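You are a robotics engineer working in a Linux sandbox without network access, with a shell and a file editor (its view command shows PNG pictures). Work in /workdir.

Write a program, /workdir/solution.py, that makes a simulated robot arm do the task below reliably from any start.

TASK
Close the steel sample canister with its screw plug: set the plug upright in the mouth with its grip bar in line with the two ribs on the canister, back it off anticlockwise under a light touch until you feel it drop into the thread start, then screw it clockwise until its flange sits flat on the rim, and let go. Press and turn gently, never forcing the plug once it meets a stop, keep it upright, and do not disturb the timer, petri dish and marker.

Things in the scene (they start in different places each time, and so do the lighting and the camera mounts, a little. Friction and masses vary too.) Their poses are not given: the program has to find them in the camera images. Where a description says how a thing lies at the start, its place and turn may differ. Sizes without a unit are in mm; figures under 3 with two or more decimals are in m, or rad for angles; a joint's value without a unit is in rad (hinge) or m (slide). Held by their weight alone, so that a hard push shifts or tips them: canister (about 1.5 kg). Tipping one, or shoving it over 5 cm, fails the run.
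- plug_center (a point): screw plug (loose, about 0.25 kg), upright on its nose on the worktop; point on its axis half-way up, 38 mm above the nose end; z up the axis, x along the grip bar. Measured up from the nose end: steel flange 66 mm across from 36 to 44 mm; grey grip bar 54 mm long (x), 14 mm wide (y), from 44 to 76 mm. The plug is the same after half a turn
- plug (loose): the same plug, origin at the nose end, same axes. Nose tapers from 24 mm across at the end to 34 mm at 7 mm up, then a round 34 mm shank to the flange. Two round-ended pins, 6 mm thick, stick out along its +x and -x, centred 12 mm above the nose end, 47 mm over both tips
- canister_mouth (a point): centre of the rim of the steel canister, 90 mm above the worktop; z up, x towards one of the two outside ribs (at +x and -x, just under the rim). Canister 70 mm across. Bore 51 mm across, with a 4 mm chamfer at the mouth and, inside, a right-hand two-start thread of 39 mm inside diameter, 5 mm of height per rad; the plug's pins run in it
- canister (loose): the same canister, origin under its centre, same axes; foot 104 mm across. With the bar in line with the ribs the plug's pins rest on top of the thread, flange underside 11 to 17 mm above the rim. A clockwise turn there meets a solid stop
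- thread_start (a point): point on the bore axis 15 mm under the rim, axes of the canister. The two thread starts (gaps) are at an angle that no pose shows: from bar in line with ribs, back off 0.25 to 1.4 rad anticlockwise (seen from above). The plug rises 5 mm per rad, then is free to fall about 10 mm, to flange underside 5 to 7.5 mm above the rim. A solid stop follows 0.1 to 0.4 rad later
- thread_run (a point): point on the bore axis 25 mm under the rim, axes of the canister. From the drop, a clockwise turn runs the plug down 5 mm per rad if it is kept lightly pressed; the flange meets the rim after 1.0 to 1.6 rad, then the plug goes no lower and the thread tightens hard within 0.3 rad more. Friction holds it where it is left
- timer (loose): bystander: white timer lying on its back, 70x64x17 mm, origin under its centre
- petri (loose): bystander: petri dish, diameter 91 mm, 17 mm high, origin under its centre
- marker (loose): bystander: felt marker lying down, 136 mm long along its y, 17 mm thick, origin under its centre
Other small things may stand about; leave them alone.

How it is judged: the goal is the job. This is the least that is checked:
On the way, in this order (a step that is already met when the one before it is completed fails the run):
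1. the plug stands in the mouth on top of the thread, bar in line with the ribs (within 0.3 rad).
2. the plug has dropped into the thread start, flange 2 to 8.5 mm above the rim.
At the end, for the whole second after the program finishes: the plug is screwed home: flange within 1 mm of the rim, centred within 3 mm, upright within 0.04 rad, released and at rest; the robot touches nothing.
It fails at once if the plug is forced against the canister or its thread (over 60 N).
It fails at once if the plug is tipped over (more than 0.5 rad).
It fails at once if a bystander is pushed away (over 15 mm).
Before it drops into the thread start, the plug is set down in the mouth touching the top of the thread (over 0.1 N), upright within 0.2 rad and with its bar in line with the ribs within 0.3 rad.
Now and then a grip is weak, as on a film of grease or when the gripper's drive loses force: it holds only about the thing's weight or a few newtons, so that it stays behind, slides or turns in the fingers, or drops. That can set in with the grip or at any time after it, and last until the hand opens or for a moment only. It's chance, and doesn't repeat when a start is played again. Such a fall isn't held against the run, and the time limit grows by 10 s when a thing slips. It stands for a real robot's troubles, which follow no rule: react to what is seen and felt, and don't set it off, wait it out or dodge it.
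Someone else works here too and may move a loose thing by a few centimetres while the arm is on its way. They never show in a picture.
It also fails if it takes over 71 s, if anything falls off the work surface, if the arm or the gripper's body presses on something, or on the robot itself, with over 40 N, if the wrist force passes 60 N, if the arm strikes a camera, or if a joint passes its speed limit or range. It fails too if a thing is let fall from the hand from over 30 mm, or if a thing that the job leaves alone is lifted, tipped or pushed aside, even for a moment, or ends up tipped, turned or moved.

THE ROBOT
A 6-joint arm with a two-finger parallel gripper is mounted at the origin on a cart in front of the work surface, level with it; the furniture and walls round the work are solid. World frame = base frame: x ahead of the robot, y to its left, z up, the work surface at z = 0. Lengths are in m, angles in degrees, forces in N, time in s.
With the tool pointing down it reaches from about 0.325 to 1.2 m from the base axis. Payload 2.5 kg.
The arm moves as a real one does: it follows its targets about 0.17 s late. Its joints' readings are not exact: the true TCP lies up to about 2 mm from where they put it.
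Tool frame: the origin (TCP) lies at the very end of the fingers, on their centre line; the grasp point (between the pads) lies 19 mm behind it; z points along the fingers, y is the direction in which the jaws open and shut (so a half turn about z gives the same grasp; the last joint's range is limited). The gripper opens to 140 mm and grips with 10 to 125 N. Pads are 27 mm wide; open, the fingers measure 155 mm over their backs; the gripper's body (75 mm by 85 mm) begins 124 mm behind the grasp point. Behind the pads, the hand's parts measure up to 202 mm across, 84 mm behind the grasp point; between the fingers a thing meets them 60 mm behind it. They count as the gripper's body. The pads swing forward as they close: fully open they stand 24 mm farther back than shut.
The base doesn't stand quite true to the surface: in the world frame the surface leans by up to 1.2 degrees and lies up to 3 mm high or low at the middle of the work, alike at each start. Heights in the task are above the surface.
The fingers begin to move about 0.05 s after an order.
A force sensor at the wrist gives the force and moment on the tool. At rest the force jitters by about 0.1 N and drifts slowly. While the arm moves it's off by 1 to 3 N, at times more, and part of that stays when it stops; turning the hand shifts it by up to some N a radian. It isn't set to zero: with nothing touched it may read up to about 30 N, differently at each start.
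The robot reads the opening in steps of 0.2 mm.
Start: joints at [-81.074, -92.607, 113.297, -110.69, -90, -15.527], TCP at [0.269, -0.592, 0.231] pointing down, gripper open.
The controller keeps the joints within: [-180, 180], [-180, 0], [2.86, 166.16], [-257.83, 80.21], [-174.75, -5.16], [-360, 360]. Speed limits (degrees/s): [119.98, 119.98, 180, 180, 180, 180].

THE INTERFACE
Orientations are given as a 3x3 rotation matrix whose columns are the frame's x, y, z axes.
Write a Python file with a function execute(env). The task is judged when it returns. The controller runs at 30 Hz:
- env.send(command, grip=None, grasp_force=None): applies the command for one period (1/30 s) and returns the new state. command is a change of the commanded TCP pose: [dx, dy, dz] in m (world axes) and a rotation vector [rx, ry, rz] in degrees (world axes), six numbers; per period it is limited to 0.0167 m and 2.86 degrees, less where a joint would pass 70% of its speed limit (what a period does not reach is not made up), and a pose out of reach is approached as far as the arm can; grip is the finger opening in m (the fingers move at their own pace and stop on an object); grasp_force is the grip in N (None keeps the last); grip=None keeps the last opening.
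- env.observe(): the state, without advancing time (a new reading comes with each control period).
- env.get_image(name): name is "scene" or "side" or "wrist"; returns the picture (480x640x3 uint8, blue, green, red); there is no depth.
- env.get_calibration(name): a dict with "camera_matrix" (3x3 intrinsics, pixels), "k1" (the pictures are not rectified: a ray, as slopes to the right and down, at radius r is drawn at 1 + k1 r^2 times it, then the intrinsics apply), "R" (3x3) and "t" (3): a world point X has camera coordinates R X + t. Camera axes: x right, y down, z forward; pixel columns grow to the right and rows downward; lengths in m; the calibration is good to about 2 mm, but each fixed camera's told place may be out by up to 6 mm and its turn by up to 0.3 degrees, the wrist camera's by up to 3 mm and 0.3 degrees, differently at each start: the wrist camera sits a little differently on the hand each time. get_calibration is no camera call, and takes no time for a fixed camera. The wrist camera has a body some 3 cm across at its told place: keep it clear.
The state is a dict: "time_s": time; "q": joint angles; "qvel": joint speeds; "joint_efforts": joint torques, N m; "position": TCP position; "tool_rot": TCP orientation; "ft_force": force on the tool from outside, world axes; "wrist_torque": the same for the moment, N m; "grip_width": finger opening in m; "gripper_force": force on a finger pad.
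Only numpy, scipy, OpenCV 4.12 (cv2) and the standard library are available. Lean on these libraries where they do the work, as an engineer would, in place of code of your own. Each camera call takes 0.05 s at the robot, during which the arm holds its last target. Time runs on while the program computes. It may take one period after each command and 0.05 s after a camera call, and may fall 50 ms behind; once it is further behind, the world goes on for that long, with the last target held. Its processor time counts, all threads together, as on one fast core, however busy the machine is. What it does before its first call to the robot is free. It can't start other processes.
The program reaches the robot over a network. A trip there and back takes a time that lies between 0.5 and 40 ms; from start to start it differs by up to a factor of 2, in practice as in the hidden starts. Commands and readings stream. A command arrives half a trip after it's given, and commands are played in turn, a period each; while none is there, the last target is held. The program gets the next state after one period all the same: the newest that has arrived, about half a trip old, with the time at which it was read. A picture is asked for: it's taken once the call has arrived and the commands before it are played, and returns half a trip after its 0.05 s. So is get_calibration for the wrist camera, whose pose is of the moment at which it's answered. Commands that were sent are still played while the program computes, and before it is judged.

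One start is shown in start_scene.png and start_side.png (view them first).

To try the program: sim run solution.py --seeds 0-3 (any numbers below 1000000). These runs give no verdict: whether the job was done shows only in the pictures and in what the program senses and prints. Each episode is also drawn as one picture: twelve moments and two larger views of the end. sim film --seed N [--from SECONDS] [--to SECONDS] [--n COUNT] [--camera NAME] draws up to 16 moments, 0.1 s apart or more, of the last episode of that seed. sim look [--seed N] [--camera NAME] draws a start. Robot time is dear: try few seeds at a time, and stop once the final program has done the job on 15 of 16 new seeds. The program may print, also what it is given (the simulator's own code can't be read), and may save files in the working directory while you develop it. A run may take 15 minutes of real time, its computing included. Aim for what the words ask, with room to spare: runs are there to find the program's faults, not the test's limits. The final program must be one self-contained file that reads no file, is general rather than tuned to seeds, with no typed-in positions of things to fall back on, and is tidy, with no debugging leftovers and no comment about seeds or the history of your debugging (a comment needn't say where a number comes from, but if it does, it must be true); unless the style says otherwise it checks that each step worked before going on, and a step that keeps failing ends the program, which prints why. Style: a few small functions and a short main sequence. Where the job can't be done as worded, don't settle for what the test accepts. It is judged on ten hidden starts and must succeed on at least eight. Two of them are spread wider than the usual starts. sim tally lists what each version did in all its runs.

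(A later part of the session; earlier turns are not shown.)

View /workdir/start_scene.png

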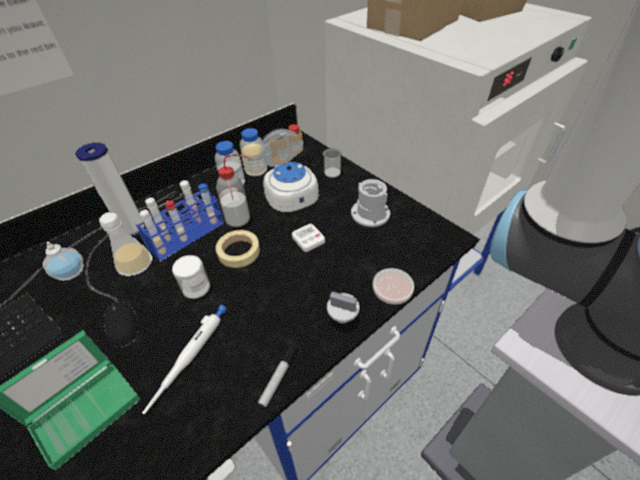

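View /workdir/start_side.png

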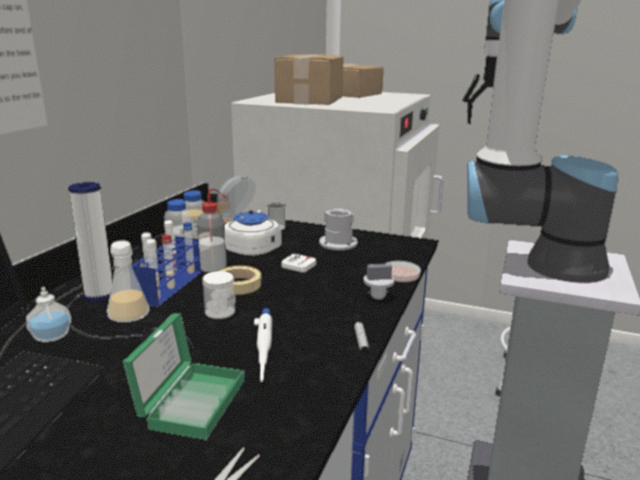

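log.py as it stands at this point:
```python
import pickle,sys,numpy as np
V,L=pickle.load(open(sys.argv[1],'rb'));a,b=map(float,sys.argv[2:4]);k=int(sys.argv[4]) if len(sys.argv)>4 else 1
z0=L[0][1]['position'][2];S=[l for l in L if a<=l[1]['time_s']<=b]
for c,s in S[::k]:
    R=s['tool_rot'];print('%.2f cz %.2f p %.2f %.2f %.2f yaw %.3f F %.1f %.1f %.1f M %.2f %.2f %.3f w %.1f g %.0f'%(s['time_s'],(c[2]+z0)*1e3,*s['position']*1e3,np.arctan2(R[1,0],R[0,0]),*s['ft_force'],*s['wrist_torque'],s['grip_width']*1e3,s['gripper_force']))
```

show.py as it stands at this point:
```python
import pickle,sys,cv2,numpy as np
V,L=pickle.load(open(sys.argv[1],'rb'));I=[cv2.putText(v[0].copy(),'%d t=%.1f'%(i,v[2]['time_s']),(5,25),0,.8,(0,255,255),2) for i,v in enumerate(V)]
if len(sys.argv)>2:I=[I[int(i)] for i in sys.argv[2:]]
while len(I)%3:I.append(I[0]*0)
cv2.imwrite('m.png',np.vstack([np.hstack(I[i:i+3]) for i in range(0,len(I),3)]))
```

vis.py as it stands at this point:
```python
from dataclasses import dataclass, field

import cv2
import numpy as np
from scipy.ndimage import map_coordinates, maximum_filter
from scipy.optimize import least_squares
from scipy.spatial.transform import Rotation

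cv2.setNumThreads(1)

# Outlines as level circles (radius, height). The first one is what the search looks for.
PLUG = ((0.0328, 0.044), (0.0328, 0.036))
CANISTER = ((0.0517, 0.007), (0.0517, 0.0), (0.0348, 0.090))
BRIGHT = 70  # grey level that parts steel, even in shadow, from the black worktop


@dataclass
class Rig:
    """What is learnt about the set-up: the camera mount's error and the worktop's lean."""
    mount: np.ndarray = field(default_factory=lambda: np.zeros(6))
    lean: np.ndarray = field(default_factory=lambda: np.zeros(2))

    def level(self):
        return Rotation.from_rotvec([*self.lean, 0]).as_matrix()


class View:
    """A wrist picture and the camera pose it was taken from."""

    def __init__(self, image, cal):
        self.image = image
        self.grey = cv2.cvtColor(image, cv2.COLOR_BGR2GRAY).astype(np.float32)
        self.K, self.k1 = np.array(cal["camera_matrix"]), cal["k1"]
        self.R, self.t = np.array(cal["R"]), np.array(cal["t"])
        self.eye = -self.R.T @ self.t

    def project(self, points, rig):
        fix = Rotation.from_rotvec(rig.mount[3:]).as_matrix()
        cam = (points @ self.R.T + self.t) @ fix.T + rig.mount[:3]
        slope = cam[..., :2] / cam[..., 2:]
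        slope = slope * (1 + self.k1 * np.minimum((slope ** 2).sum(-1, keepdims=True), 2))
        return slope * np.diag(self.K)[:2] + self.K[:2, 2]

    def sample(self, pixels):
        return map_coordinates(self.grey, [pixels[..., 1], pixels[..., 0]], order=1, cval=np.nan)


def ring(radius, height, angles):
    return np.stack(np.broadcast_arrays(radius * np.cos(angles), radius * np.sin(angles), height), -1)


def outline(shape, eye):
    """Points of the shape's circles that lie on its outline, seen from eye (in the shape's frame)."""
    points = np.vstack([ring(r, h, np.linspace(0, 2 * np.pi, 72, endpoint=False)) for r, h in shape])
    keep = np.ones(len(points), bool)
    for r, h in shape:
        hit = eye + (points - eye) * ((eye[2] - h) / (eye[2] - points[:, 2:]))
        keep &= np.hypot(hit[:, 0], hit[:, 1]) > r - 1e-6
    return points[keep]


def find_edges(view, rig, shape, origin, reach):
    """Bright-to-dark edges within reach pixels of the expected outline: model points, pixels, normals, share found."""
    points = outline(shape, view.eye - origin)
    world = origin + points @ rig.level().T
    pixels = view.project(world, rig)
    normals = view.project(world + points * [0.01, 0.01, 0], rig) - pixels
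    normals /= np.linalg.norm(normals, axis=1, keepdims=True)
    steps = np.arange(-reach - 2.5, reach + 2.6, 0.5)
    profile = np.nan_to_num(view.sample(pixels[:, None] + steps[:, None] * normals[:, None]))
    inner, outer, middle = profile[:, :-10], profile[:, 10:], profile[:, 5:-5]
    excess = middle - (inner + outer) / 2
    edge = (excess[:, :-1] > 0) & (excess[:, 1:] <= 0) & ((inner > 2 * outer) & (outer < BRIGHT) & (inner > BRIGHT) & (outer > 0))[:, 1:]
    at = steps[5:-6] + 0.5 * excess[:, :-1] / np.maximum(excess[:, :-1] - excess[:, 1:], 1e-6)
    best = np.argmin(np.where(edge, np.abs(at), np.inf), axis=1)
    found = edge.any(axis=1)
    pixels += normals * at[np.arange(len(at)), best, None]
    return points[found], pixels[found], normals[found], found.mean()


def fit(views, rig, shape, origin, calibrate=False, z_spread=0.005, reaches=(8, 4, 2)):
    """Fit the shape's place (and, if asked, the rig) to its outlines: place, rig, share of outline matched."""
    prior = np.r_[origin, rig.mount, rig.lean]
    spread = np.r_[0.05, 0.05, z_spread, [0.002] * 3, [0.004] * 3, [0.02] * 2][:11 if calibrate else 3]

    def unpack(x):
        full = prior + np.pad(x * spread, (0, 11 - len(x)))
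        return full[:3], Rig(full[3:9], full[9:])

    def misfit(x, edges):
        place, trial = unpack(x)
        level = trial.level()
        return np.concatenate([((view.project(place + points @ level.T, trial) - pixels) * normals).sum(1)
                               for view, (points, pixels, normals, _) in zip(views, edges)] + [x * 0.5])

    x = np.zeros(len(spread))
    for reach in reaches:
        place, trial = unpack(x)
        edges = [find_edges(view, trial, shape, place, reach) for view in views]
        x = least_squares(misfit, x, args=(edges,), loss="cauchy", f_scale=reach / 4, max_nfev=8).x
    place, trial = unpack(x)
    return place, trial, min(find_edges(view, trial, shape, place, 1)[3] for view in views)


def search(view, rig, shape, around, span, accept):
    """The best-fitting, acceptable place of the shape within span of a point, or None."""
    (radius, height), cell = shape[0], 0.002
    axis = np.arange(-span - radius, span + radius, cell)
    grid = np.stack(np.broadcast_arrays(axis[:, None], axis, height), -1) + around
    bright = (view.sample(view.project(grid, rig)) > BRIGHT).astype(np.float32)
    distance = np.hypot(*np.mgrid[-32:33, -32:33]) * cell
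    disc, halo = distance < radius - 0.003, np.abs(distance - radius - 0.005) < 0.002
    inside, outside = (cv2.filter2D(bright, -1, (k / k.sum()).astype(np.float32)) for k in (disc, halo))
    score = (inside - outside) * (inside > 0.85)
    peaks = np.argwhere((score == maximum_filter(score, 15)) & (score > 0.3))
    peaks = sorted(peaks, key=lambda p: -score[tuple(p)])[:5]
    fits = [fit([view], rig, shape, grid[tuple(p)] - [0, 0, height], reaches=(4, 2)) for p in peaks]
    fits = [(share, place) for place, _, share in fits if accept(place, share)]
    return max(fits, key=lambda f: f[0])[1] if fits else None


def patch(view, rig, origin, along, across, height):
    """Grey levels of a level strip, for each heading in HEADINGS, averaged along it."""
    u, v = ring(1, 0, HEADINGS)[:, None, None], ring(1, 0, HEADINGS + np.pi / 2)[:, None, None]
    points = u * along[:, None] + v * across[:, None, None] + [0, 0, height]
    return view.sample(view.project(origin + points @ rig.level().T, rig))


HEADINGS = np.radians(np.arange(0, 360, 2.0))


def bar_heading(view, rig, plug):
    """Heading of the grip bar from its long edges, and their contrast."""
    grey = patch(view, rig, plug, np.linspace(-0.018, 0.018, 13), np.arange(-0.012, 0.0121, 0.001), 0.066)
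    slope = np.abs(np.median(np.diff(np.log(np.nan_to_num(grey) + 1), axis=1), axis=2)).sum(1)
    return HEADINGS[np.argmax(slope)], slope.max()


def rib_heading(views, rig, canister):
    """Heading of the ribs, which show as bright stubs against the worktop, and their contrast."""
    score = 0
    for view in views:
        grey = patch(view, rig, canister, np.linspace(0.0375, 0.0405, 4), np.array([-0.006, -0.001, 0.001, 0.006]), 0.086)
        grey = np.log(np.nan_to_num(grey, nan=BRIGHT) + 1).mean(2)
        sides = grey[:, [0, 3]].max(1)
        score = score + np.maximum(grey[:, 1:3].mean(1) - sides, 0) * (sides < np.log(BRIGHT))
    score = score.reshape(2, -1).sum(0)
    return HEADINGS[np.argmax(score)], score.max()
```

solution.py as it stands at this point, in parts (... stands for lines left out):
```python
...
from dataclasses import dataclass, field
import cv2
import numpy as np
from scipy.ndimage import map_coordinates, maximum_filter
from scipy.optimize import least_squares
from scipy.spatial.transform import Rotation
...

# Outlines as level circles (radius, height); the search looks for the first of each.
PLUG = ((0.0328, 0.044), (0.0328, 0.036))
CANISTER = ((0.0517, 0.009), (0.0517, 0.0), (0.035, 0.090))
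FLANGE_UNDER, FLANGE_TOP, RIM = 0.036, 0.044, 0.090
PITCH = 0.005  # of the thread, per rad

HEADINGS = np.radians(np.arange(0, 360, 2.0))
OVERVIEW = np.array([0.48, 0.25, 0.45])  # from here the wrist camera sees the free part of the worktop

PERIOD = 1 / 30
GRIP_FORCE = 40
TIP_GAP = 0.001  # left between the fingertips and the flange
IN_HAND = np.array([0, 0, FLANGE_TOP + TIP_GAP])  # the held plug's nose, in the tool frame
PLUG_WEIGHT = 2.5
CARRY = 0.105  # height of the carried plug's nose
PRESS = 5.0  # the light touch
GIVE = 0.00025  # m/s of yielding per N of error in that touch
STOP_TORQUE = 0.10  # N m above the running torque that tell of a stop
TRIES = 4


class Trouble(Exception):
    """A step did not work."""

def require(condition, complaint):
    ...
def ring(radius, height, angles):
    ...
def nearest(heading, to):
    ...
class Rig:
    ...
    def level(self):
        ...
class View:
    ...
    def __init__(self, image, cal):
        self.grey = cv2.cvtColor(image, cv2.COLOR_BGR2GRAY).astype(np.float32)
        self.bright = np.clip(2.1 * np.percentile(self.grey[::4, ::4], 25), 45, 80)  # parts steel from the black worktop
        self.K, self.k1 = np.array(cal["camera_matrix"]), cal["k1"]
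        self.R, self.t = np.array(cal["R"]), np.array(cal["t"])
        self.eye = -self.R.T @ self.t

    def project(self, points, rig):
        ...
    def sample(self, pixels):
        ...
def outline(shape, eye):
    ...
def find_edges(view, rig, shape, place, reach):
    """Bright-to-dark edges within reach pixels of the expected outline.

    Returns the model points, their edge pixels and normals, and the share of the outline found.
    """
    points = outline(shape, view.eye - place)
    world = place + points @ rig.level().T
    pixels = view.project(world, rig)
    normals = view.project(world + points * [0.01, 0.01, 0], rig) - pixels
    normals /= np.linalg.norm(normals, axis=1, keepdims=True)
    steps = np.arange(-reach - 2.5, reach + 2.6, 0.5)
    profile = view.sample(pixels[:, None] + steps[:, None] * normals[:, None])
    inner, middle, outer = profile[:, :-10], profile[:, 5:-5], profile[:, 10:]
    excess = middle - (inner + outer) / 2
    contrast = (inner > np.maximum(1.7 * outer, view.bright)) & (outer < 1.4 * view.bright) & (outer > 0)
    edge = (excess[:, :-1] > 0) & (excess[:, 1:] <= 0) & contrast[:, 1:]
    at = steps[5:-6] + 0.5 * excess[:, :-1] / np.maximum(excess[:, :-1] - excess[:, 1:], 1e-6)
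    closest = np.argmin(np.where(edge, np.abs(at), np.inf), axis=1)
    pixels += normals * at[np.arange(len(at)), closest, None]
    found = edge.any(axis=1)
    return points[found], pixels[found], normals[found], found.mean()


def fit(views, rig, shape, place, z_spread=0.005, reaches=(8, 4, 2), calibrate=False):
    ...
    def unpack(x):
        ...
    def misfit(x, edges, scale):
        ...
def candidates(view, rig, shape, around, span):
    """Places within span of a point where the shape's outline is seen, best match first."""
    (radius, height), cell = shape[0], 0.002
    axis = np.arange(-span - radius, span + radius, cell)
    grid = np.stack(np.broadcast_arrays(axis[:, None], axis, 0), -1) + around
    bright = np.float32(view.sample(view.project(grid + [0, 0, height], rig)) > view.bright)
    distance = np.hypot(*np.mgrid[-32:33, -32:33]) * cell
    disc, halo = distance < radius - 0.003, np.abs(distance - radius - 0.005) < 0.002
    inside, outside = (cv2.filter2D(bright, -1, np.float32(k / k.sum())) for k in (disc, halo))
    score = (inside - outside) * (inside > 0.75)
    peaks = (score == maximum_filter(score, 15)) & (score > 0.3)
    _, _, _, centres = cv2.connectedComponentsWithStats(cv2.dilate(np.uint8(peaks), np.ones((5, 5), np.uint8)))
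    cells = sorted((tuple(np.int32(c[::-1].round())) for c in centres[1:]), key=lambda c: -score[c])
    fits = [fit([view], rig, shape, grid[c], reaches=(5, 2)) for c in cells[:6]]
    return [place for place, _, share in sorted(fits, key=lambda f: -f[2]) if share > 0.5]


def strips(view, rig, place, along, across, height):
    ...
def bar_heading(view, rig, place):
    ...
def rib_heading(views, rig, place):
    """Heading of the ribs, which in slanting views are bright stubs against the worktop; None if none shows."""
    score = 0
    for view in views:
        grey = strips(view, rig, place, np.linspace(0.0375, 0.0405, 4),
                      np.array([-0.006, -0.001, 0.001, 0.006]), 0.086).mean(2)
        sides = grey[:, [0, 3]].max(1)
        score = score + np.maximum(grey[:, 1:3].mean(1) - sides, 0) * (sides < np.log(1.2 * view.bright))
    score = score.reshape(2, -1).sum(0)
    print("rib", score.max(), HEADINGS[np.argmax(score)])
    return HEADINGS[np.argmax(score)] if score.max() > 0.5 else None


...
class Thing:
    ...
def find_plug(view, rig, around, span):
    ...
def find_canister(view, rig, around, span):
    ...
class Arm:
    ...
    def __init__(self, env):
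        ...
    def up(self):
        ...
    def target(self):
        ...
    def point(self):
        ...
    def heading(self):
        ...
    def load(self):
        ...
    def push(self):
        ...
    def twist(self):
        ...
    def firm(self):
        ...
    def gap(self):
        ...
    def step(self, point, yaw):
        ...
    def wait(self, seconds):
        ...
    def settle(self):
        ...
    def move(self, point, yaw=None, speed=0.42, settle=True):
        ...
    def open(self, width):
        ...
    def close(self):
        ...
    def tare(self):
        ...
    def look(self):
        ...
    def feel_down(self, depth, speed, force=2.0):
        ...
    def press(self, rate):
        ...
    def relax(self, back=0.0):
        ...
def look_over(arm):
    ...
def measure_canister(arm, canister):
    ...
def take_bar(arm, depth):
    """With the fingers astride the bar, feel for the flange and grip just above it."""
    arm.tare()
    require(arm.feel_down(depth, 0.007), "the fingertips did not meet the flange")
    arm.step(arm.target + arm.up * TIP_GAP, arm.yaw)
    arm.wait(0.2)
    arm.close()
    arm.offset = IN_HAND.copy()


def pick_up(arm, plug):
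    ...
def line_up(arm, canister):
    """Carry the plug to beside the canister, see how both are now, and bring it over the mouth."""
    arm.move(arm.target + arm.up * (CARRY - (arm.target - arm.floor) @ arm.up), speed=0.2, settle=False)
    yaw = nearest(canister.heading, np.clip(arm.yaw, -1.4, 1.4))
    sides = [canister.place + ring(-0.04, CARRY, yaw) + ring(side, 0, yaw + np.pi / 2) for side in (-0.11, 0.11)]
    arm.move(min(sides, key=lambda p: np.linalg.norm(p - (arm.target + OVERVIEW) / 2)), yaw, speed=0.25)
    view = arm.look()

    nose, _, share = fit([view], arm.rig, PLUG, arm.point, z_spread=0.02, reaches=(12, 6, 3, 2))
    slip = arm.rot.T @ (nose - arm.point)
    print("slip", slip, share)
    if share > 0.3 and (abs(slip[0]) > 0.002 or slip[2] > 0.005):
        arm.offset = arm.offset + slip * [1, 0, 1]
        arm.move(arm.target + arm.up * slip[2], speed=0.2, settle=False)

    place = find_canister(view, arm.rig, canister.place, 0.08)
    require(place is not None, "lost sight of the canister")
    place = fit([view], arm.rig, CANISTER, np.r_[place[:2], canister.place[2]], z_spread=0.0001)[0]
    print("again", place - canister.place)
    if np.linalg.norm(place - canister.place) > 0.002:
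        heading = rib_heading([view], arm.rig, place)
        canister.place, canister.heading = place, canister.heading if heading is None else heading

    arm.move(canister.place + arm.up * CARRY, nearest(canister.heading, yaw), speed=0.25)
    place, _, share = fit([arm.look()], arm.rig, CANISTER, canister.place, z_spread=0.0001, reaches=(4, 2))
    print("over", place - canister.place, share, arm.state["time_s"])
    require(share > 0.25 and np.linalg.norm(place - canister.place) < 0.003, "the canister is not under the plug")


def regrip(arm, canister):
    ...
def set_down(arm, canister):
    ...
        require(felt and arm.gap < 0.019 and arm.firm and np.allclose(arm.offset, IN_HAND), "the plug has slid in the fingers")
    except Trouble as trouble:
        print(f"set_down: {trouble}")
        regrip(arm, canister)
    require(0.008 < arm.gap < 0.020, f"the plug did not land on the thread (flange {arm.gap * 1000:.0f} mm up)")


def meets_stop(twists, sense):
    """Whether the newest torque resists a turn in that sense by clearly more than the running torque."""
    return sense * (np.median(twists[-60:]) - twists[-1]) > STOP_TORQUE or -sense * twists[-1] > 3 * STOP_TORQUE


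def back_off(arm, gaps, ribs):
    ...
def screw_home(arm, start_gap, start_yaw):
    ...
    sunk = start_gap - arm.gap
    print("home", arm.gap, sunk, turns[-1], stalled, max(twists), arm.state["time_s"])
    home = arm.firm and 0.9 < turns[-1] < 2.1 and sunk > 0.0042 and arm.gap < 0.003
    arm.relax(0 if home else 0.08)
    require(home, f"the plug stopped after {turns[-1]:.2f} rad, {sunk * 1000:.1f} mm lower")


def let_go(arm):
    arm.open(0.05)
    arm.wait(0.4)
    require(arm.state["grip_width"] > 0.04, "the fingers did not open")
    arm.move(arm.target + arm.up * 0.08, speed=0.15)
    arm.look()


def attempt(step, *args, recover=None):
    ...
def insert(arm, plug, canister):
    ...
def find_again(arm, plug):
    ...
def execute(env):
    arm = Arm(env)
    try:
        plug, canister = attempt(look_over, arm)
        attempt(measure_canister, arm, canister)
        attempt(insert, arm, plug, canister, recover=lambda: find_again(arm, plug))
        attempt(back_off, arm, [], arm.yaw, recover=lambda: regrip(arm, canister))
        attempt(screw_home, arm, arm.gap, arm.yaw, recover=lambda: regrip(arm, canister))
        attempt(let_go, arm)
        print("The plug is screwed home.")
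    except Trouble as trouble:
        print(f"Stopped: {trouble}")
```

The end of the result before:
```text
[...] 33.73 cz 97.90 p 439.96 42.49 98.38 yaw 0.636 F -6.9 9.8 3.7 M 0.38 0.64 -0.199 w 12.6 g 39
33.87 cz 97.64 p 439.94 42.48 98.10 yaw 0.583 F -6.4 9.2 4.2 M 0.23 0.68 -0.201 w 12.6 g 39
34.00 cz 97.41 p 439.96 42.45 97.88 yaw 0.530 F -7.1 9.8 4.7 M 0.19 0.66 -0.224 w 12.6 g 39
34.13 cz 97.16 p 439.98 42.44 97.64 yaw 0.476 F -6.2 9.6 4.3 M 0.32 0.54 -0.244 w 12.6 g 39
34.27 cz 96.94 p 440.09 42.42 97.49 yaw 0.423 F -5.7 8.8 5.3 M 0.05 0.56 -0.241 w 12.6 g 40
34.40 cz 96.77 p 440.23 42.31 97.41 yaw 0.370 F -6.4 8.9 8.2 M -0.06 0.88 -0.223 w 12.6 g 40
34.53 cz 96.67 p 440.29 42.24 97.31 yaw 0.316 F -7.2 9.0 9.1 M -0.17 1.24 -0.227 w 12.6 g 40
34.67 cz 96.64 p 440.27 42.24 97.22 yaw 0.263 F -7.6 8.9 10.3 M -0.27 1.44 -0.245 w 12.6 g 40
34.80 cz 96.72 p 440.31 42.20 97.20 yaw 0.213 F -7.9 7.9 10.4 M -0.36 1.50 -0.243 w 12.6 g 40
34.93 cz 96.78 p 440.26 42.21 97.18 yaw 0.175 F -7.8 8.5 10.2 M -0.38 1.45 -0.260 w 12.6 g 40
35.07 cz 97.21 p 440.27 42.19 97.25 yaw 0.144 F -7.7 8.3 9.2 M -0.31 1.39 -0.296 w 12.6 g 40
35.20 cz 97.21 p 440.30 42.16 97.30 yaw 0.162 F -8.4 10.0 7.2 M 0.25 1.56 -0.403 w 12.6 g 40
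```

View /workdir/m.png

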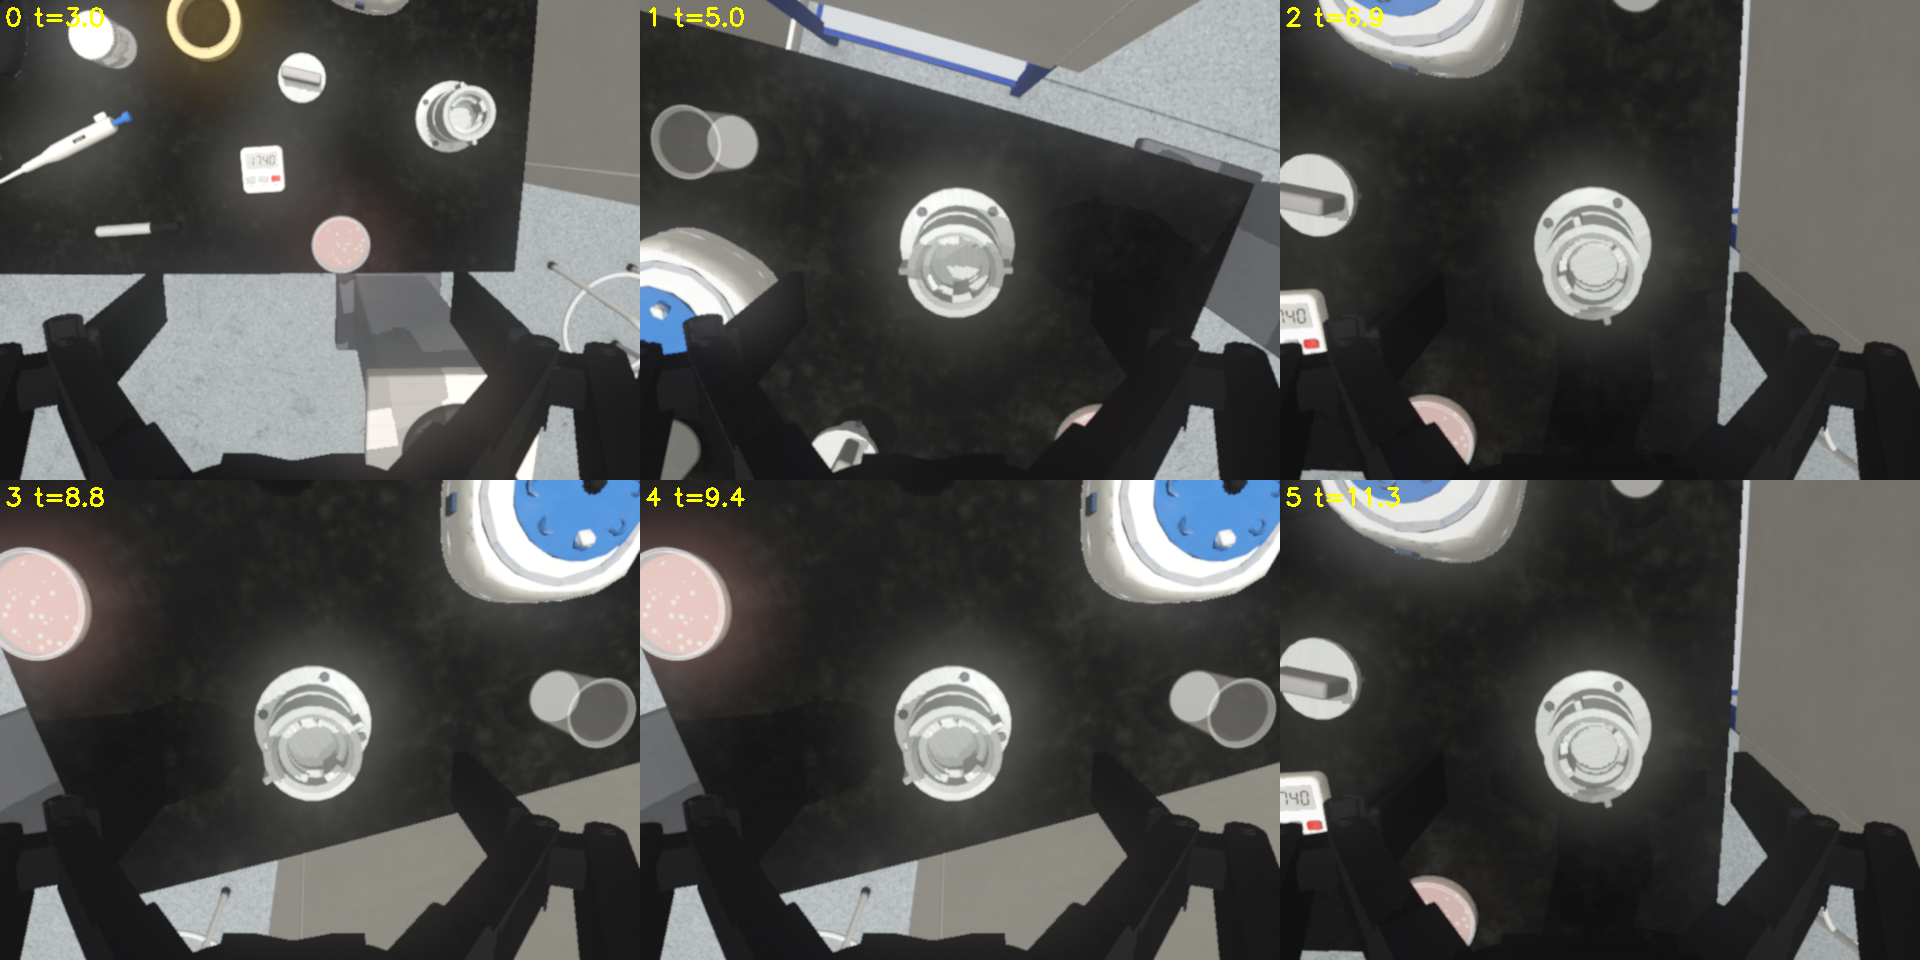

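```bash
cd /workdir; cat > t3.py <<'E'
import pickle,glob,numpy as np
np.set_printoptions(precision=2,suppress=True,linewidth=220)
for f in sorted(glob.glob('d/r_*')):
    V,L=pickle.load(open(f,'rb'))
    S=[s for c,s in L if V[1][2]['time_s']-.1<s['time_s']<V[3][2]['time_s']]
    y=np.array([np.arctan2(s['tool_rot'][1,0],s['tool_rot'][0,0]) for s in S]);g=np.linspace(-1.3,1.3,11)
    print(f,'Fz',np.interp(g,y,[s['ft_force'][2] for s in S]),'\n   Mz',np.interp(g,y,[s['wrist_torque'][2] for s in S]))
    print('   at views',np.array([[np.arctan2(v[2]['tool_rot'][1,0],v[2]['tool_rot'][0,0]),v[2]['ft_force'][2]] for v in V]).T.tolist().__repr__() if 0 else ' '.join('%.1f:%.1f'%(np.arctan2(v[2]['tool_rot'][1,0],v[2]['tool_rot'][0,0]),v[2]['ft_force'][2]) for v in V))
E
python3 t3.py; python3 log.py d/r_245723.pkl 35 40.2 4
```

```text
d/r_241250.pkl Fz [-3.15 -2.6  -4.02 -3.91 -3.15 -3.17 -3.07 -3.58 -2.29 -2.93 -3.31] 
   Mz [ 0.02 -0.01 -0.03 -0.05 -0.06 -0.09 -0.09 -0.08 -0.08 -0.06 -0.05]
   at views -0.0:-3.3 -1.3:-3.1 -0.0:-3.3 1.3:-3.3 1.7:-3.3 1.8:-3.1 1.8:-2.0 1.8:-5.7 0.5:-5.7 0.5:1.0
d/r_243401.pkl Fz [-10.89 -10.99 -10.65 -11.33 -11.19 -10.78 -10.42 -11.32 -10.57 -11.11 -10.77] 
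   Mz [ 0.04  0.03  0.02  0.03  0.02  0.   -0.02 -0.02 -0.03 -0.03 -0.04]
   at views -0.0:-10.9 -1.3:-11.0 -0.0:-10.8 1.3:-11.0 0.8:-10.9 0.8:-10.8 -0.4:-13.5 -0.5:-13.3 -1.1:-10.9
d/r_243423.pkl Fz [ 0.15  0.08  0.36  0.14 -0.72  0.1   0.35  0.7   0.12 -0.09  0.1 ] 
   Mz [ 0.03  0.03  0.02  0.02  0.02  0.    0.   -0.01 -0.02 -0.01 -0.02]
   at views -0.0:0.1 -1.3:0.1 -0.0:0.0 1.3:0.0 1.9:-0.1 2.0:0.1 0.1:-2.9 0.1:-3.0 -1.4:0.1
d/r_245601.pkl Fz [-2.73 -2.54 -1.66 -2.89 -3.43 -2.6  -1.94 -1.96 -2.44 -2.48 -2.74] 
   Mz [ 0.07  0.05  0.02  0.   -0.02 -0.04 -0.06 -0.08 -0.08 -0.08 -0.08]
   at views -0.0:-2.7 -1.3:-2.7 -0.0:-2.6 1.3:-2.7 0.3:-2.6 -0.4:-5.7 -0.4:-5.9 -0.8:-2.7
d/r_245613.pkl Fz [ 1.01 -0.02  1.28  0.68  0.53  1.01  0.31  0.17  0.24  1.66  0.82] 
   Mz [-0.06 -0.08 -0.08 -0.08 -0.08 -0.09 -0.07 -0.05 -0.03  0.01  0.02]
   at views -0.0:0.8 -1.3:1.0 -0.0:1.0 1.3:0.9 1.4:0.7 2.9:-1.3 2.9:-1.4 2.3:0.7
d/r_245656.pkl Fz [-1.71 -2.25 -0.41 -1.81 -1.7  -1.77 -1.59 -1.97 -2.15 -2.03 -1.87] 
   Mz [-0.29 -0.22 -0.12 -0.02  0.09  0.18  0.28  0.36  0.41  0.42  0.43]
   at views -0.0:-1.7 -1.3:-1.7 -0.0:-1.7 1.3:-1.7 1.6:-1.8 2.9:-4.0 2.9:-3.9 2.3:-1.8
d/r_245723.pkl Fz [1.14 1.96 2.08 1.09 1.54 1.09 2.12 0.57 1.59 1.64 1.18] 
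   Mz [-0.29 -0.34 -0.38 -0.4  -0.39 -0.37 -0.32 -0.25 -0.17 -0.07  0.02]
   at views -0.0:1.1 -1.3:1.2 -0.0:1.1 1.3:1.2 -0.7:1.3 -0.1:-0.9 -0.1:-1.0 -0.1:1.0
d/r_245937.pkl Fz [6.4  5.93 5.73 6.29 6.39 6.42 5.1  7.46 6.05 5.97 6.38] 
   Mz [ 0.01 -0.01 -0.01 -0.02 -0.01 -0.03 -0.02 -0.03 -0.02 -0.01  0.  ]
   at views -0.0:6.3 -1.3:6.5 -0.0:6.4 1.3:6.4 1.9:6.4 1.9:6.3 0.2:4.4 0.2:4.0 0.2:6.4
d/r_245972.pkl Fz [-5.67 -5.75 -5.4  -5.53 -5.89 -5.66 -5.69 -5.68 -6.28 -6.07 -5.83] 
   Mz [ 0.05  0.06  0.08  0.08  0.1   0.08  0.07  0.05  0.03  0.   -0.03]
   at views -0.0:-5.8 -1.3:-5.6 -0.0:-5.7 1.3:-5.8 1.3:-5.8 0.0:-5.8 -1.3:-5.7 -1.7:-5.7 -1.8:-5.6 -2.9:-8.8 -2.9:-8.5 -3.1:-5.9
35.00 cz 97.21 p 440.27 42.23 97.22 yaw 0.157 F -7.7 8.3 10.2 M -0.37 1.39 -0.258 w 12.6 g 40
35.13 cz 97.21 p 440.29 42.16 97.28 yaw 0.151 F -8.2 10.1 7.9 M 0.26 1.53 -0.402 w 12.6 g 40
35.27 cz 97.21 p 440.31 42.14 97.31 yaw 0.177 F -8.6 9.6 6.6 M 0.21 1.60 -0.390 w 12.6 g 40
35.40 cz 97.21 p 440.30 42.11 97.32 yaw 0.216 F -8.3 9.9 6.4 M 0.20 1.62 -0.371 w 12.6 g 40
35.53 cz 97.21 p 440.34 42.20 97.24 yaw 0.238 F -5.4 9.6 1.0 M 0.23 0.15 -0.334 w 21.1 g 0
35.67 cz 97.31 p 440.33 42.18 97.21 yaw 0.244 F -5.6 9.6 1.0 M 0.24 0.15 -0.333 w 21.1 g 0
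35.80 cz 98.06 p 440.30 42.19 97.29 yaw 0.246 F -5.6 9.6 1.0 M 0.24 0.17 -0.318 w 21.1 g 0
35.93 cz 99.01 p 440.16 42.32 97.81 yaw 0.246 F -5.4 9.4 0.9 M 0.22 0.15 -0.330 w 21.1 g 0
36.07 cz 99.22 p 440.04 42.42 98.66 yaw 0.246 F -5.8 9.8 1.3 M 0.23 0.16 -0.333 w 21.1 g 0
36.20 cz 99.22 p 439.93 42.47 99.08 yaw 0.246 F -5.5 9.7 1.2 M 0.22 0.14 -0.325 w 21.1 g 0
36.33 cz 99.22 p 439.89 42.48 99.18 yaw 0.246 F -5.5 9.7 1.0 M 0.20 0.15 -0.324 w 21.1 g 0
36.47 cz 98.99 p 439.89 42.48 99.20 yaw 0.246 F -5.6 9.7 1.0 M 0.20 0.15 -0.329 w 21.1 g 0
36.60 cz 98.06 p 439.93 42.49 99.08 yaw 0.246 F -5.8 9.7 1.2 M 0.20 0.17 -0.323 w 21.1 g 0
36.73 cz 97.12 p 439.89 42.50 98.38 yaw 0.246 F -5.6 9.6 1.1 M 0.19 0.14 -0.327 w 21.1 g 0
36.87 cz 96.19 p 439.89 42.49 97.50 yaw 0.246 F -5.5 9.6 1.1 M 0.19 0.14 -0.327 w 21.1 g 0
37.00 cz 95.26 p 439.86 42.50 96.57 yaw 0.246 F -5.3 9.7 1.4 M 0.19 0.15 -0.315 w 21.1 g 0
37.13 cz 94.32 p 439.88 42.52 95.66 yaw 0.246 F -5.6 9.4 1.4 M 0.18 0.15 -0.328 w 21.1 g 0
37.27 cz 96.20 p 440.11 42.44 95.05 yaw 0.246 F -11.2 10.8 17.1 M 0.83 2.23 -0.325 w 21.1 g 8
37.40 cz 96.20 p 439.96 42.49 95.42 yaw 0.246 F -5.4 9.4 0.6 M 0.14 0.13 -0.325 w 21.1 g 0
37.53 cz 96.20 p 439.92 42.46 96.03 yaw 0.246 F -5.5 9.2 0.8 M 0.11 0.12 -0.326 w 21.1 g 0
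37.67 cz 96.20 p 440.15 42.35 96.43 yaw 0.246 F -5.6 8.5 3.8 M -0.20 0.08 -0.353 w 12.6 g 42
37.80 cz 96.20 p 440.12 42.37 96.44 yaw 0.246 F -5.3 8.5 3.5 M -0.20 0.01 -0.345 w 12.6 g 42
37.93 cz 96.14 p 440.12 42.39 96.44 yaw 0.246 F -5.4 8.5 3.4 M -0.21 -0.01 -0.344 w 12.6 g 42
38.07 cz 95.93 p 440.12 42.39 96.39 yaw 0.236 F -6.1 9.7 4.6 M 0.21 0.21 -0.322 w 12.6 g 42
38.20 cz 95.79 p 440.09 42.42 96.23 yaw 0.204 F -6.1 9.7 4.5 M 0.20 0.24 -0.341 w 12.6 g 42
38.33 cz 95.67 p 440.12 42.42 96.12 yaw 0.170 F -5.7 9.1 5.1 M 0.12 0.28 -0.327 w 12.6 g 42
38.47 cz 95.57 p 440.17 42.39 96.04 yaw 0.136 F -5.7 9.0 6.1 M 0.09 0.36 -0.340 w 12.6 g 42
38.60 cz 95.50 p 440.23 42.34 95.98 yaw 0.103 F -5.5 9.1 6.5 M 0.06 0.42 -0.322 w 12.6 g 43
38.73 cz 95.45 p 440.25 42.33 95.94 yaw 0.070 F -5.4 8.6 7.2 M 0.05 0.52 -0.324 w 12.6 g 43
38.87 cz 95.42 p 440.27 42.34 95.92 yaw 0.036 F -5.6 9.1 8.1 M 0.09 0.63 -0.320 w 12.6 g 43
39.00 cz 95.41 p 440.30 42.33 95.90 yaw 0.003 F -6.4 9.5 8.3 M 0.13 0.73 -0.324 w 12.6 g 43
39.13 cz 95.41 p 440.27 42.34 95.88 yaw -0.030 F -6.6 9.6 8.9 M 0.17 0.82 -0.323 w 12.6 g 43
39.27 cz 95.87 p 440.31 42.35 95.91 yaw -0.064 F -7.0 9.8 9.0 M 0.20 0.87 -0.320 w 12.6 g 43
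39.40 cz 95.87 p 440.35 42.36 95.93 yaw -0.071 F -6.6 10.4 5.9 M 0.54 0.73 -0.425 w 12.6 g 42
39.53 cz 95.87 p 440.41 42.34 95.97 yaw -0.059 F -6.3 10.4 4.6 M 0.50 0.74 -0.414 w 12.6 g 42
39.67 cz 95.87 p 440.34 42.36 95.91 yaw -0.056 F -5.9 9.4 0.7 M 0.17 0.25 -0.381 w 16.5 g 0
39.80 cz 95.87 p 440.34 42.36 95.87 yaw -0.055 F -5.5 9.9 1.2 M 0.24 0.16 -0.380 w 48.5 g 0
39.93 cz 95.87 p 440.34 42.35 95.86 yaw -0.055 F -5.5 10.0 1.2 M 0.24 0.16 -0.385 w 49.9 g 0
40.07 cz 96.98 p 440.35 42.36 95.87 yaw -0.055 F -5.5 9.9 1.2 M 0.24 0.16 -0.383 w 49.9 g 0
40.20 cz 105.87 p 440.27 42.35 96.77 yaw -0.055 F -5.6 9.8 1.2 M 0.23 0.16 -0.386 w 49.9 g 0
```

```bash
cd /workdir; python3 - <<'E'
s=open('solution.py').read()
def rep(a,b):
    global s
    assert a in s,a
    s=s.replace(a,b)
def cut(a,b,new):
    global s
    i=s.index(a);j=s.index(b,i);s=s[:i]+new+s[j:]
cut("        self.bright =","        self.K,","")
rep("HEADINGS = ","DARK, BRIGHT = 40, 115  # grey levels of the black worktop, and of steel in shadow\nHEADINGS = ")
rep("(inner > np.maximum(1.7 * outer, view.bright)) & (outer < 1.4 * view.bright) & (outer > 0)","(inner > 1.7 * np.maximum(outer, DARK)) & (outer < BRIGHT) & (outer > 0)")
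rep("bright = np.float32(view.sample(view.project(grid + [0, 0, height], rig)) > view.bright)",
    "bright = np.interp(view.sample(view.project(grid + [0, 0, height], rig)), [DARK, BRIGHT + 30], [0, 1])")
rep("np.float32(k / k.sum())","k / k.sum()")
cut("    score = (inside - outside)","    return [place","""    score = (inside - outside) * (inside > 0.35)
    peaks = np.argwhere((score == maximum_filter(score, 15)) & (score > 0.2))
    strongest = sorted(map(tuple, peaks), key=lambda cell: -score[cell])[:8]
    fits = [fit([view], rig, shape, grid[cell], reaches=(5, 2)) for cell in strongest]
""")
rep("np.log(1.2 * view.bright)","np.log(BRIGHT)")
rep("STOP_TORQUE = 0.10  # N m above the running torque that tell of a stop","STOP_TORQUE = 0.15  # N m gained within 0.12 rad at a stop; the sensor's own drift is slower")
rep("abs(slip[0]) > 0.002 or slip[2] > 0.005","abs(slip[0]) > 0.0025 or slip[2] > 0.008")
cut("def meets_stop","def let_go",'''def gained(values, turns, angle):
    """How much a quantity has grown over the last part of a turn."""
    return values[-1] - np.interp(turns[-1] - angle, np.maximum.accumulate(turns), values)


def back_off(arm, ribs, gaps):
    """Turn anticlockwise, only while the pins are felt, until the plug has sunk into the thread start.

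    gaps collects the flange's heights since it was set down, and is kept from one try to the next.
    """
    turns, twists, landed = [], [], 0
    for _ in range(round(12 / PERIOD)):
        turns.append(arm.heading - ribs)
        twists.append(arm.twist)
        gaps.append(arm.gap)
        fall = max(gaps) - arm.gap
        landed = landed + 1 if fall > 0.006 and arm.push > 3.5 else 0
        if landed > 8:
            print("drop", max(gaps), arm.gap, turns[-1], arm.state["time_s"])
            require(arm.gap < 0.0095, "the plug has sunk, but not far enough")
            return
        stopped = fall < 0.001 and -gained(twists, turns, 0.12) > STOP_TORQUE
        if stopped or not arm.firm or turns[-1] > 1.8:
            arm.relax(-0.08)
            raise Trouble("the plug does not follow the hand")
        arm.press(0 if fall > 0.006 else 0.35 * np.clip((arm.push - 1) / 2.5, 0, 1))
    raise Trouble("the plug does not sink into the thread start")


def screw_home(arm, start_yaw, stops):
    """Turn clockwise until the plug goes no lower or the thread begins to tighten, then check its height.

    stops holds the flange's height at the drop, and collects the height at which each try ends.
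    """
    turns, gaps, twists = [], [], []
    while start_yaw - arm.yaw < 2.2 and arm.firm:
        arm.press(-0.4 if start_yaw - arm.yaw < 0.8 else -0.25)
        turns.append(start_yaw - arm.heading)
        gaps.append(arm.gap)
        twists.append(arm.twist)
        stalled = turns[-1] - turns[0] > 0.25 and -gained(gaps, turns, 0.2) < 0.0002
        if stalled or gained(twists, turns, 0.12) > STOP_TORQUE:
            break
    turned, sunk = start_yaw - arm.heading, stops[0] - arm.gap
    print("home", arm.gap, sunk, turned, stalled, arm.state["time_s"])
    seated = arm.gap < 0.0015 or (arm.gap < 0.003 and abs(stops[-1] - arm.gap) < 0.001)
    stops.append(arm.gap)
    home = arm.firm and seated and turned > 0.95 and sunk > 0.004
    arm.relax(0 if home else 0.05)
    require(home, f"the plug stopped after {turned:.2f} rad, {sunk * 1000:.1f} mm lower")


''')
rep("attempt(back_off, arm, [], arm.yaw,","attempt(back_off, arm, arm.yaw, [],")
rep("attempt(screw_home, arm, arm.gap, arm.yaw,","attempt(screw_home, arm, arm.yaw, [arm.gap],")
rep("""    arm.step(arm.target + arm.up * TIP_GAP, arm.yaw)
""","""    arm.step(arm.target + arm.up * (TIP_GAP + 0.0005), arm.yaw)  # the pads swing forward as they close
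""")
open('solution.py','w').write(s)
E
cat > t4.py <<'E'
import pickle,glob,time,solution as S
from solution import *
np.set_printoptions(precision=1,suppress=True,linewidth=200)
out=[];S.print=lambda *a:out.append('%s %.2f'%a[:2])
_f=S.fit
def f(*a,**k):
    r=_f(*a,**k)
    if r[2]>.4:out.append('%.2f'%r[2])
    return r
S.fit=f
import sys
for fn in sys.argv[1:] or sorted(glob.glob('d/r_*')):
    V,L=pickle.load(open(fn,'rb'));W=[View(v[0],v[1]) for v in V]
    t=time.time();c=find_canister(W[0],Rig(),OVERVIEW*[1,1,0],.36);out.append('|');p=find_plug(W[0],Rig(),OVERVIEW*[1,1,0],.36);t=time.time()-t
    for w in W[1:4]:out.append('|');q=find_canister(w,Rig(),c,.07)
    q,r,sh=S.fit(W[1:4],Rig(),CANISTER,q,calibrate=True);h=rib_heading(W[1:4],r,q)
    print(fn[4:10],'%.2fs'%t,c*1e3,p.place*1e3,'%.2f'%h,' '.join(out));out.clear()
E
OMP_NUM_THREADS=1 python3 t4.py
```

```text
241250 0.20s [548.1 229.2   2.1] [536.1 376.3   2.5] 0.45 1.00 | 0.99 0.66 0.43 bar 1.05 | 0.82 | 0.79 | 0.73 0.95 rib 4.47
243401 0.21s [587.9  97.6   3.7] [614.1 291.1   2.4] 2.76 0.96 | 1.00 0.64 bar 0.81 | 0.92 | 0.91 | 0.78 0.93 rib 4.79
243423 0.19s [538.4 103.3   4.4] [505.3 322.6   6. ] 0.07 0.99 | 1.00 0.66 0.43 bar 0.63 | 0.94 | 0.77 | 0.73 0.93 rib 3.42
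245601 0.20s [531.7  12.   -5.6] [477.9 361.1   2.4] 2.76 0.94 | 1.00 0.67 bar 2.01 | 0.94 | 0.81 | 0.67 0.91 rib 3.19
Traceback (most recent call last):
  File "/workdir/t4.py", line 16, in <module>
    q,r,sh=S.fit(W[1:4],Rig(),CANISTER,q,calibrate=True);h=rib_heading(W[1:4],r,q)
           ~~~~~^^^^^^^^^^^^^^^^^^^^^^^^^^^^^^^^^^^^^^^^
  File "/workdir/t4.py", line 7, in f
    r=_f(*a,**k)
  File "/workdir/solution.py", line 138, in fit
    edges = [find_edges(view, rig, shape, place, reach) for view in views]
             ~~~~~~~~~~^^^^^^^^^^^^^^^^^^^^^^^^^^^^^^^^
  File "/workdir/solution.py", line 103, in find_edges
    points = outline(shape, view.eye - place)
                            ~~~~~~~~~^~~~~~~
TypeError: unsupported operand type(s) for -: 'float' and 'NoneType'
```

```bash
cd /workdir; python3 - <<'E'
import pickle,solution as S
from solution import *
V,L=pickle.load(open('d/r_245613.pkl','rb'));w=View(*V[3][:2])
_f=S.fit
def f(*a,**k):
    r=_f(*a,**k);print(a[3],r[0],r[2],[find_edges(w,Rig(),CANISTER,r[0],x)[3] for x in (1.5,2,3)]);return r
S.fit=f
find_canister(w,Rig(),np.array([.537,.118,0]),.07)
E
python3 show.py d/r_245613.pkl 1 2 3
```

View /workdir/m.png

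```text
[0.6233 0.2383 0.    ] [ 6.26843405e-01  2.39392280e-01 -3.93396212e-04] 0.06172839506172839 [np.float64(0.06172839506172839), np.float64(0.07407407407407407), np.float64(0.09876543209876543)]
[0.5293 0.0963 0.    ] [ 0.53185405  0.10188867 -0.00690104] 0.10465116279069768 [np.float64(0.12790697674418605), np.float64(0.1511627906976744), np.float64(0.22093023255813954)]
[0.5393 0.1223 0.    ] [ 0.53704386  0.11719637 -0.00190207] 0.7294117647058823 [np.float64(0.8941176470588236), np.float64(0.9294117647058824), np.float64(0.9294117647058824)]
```

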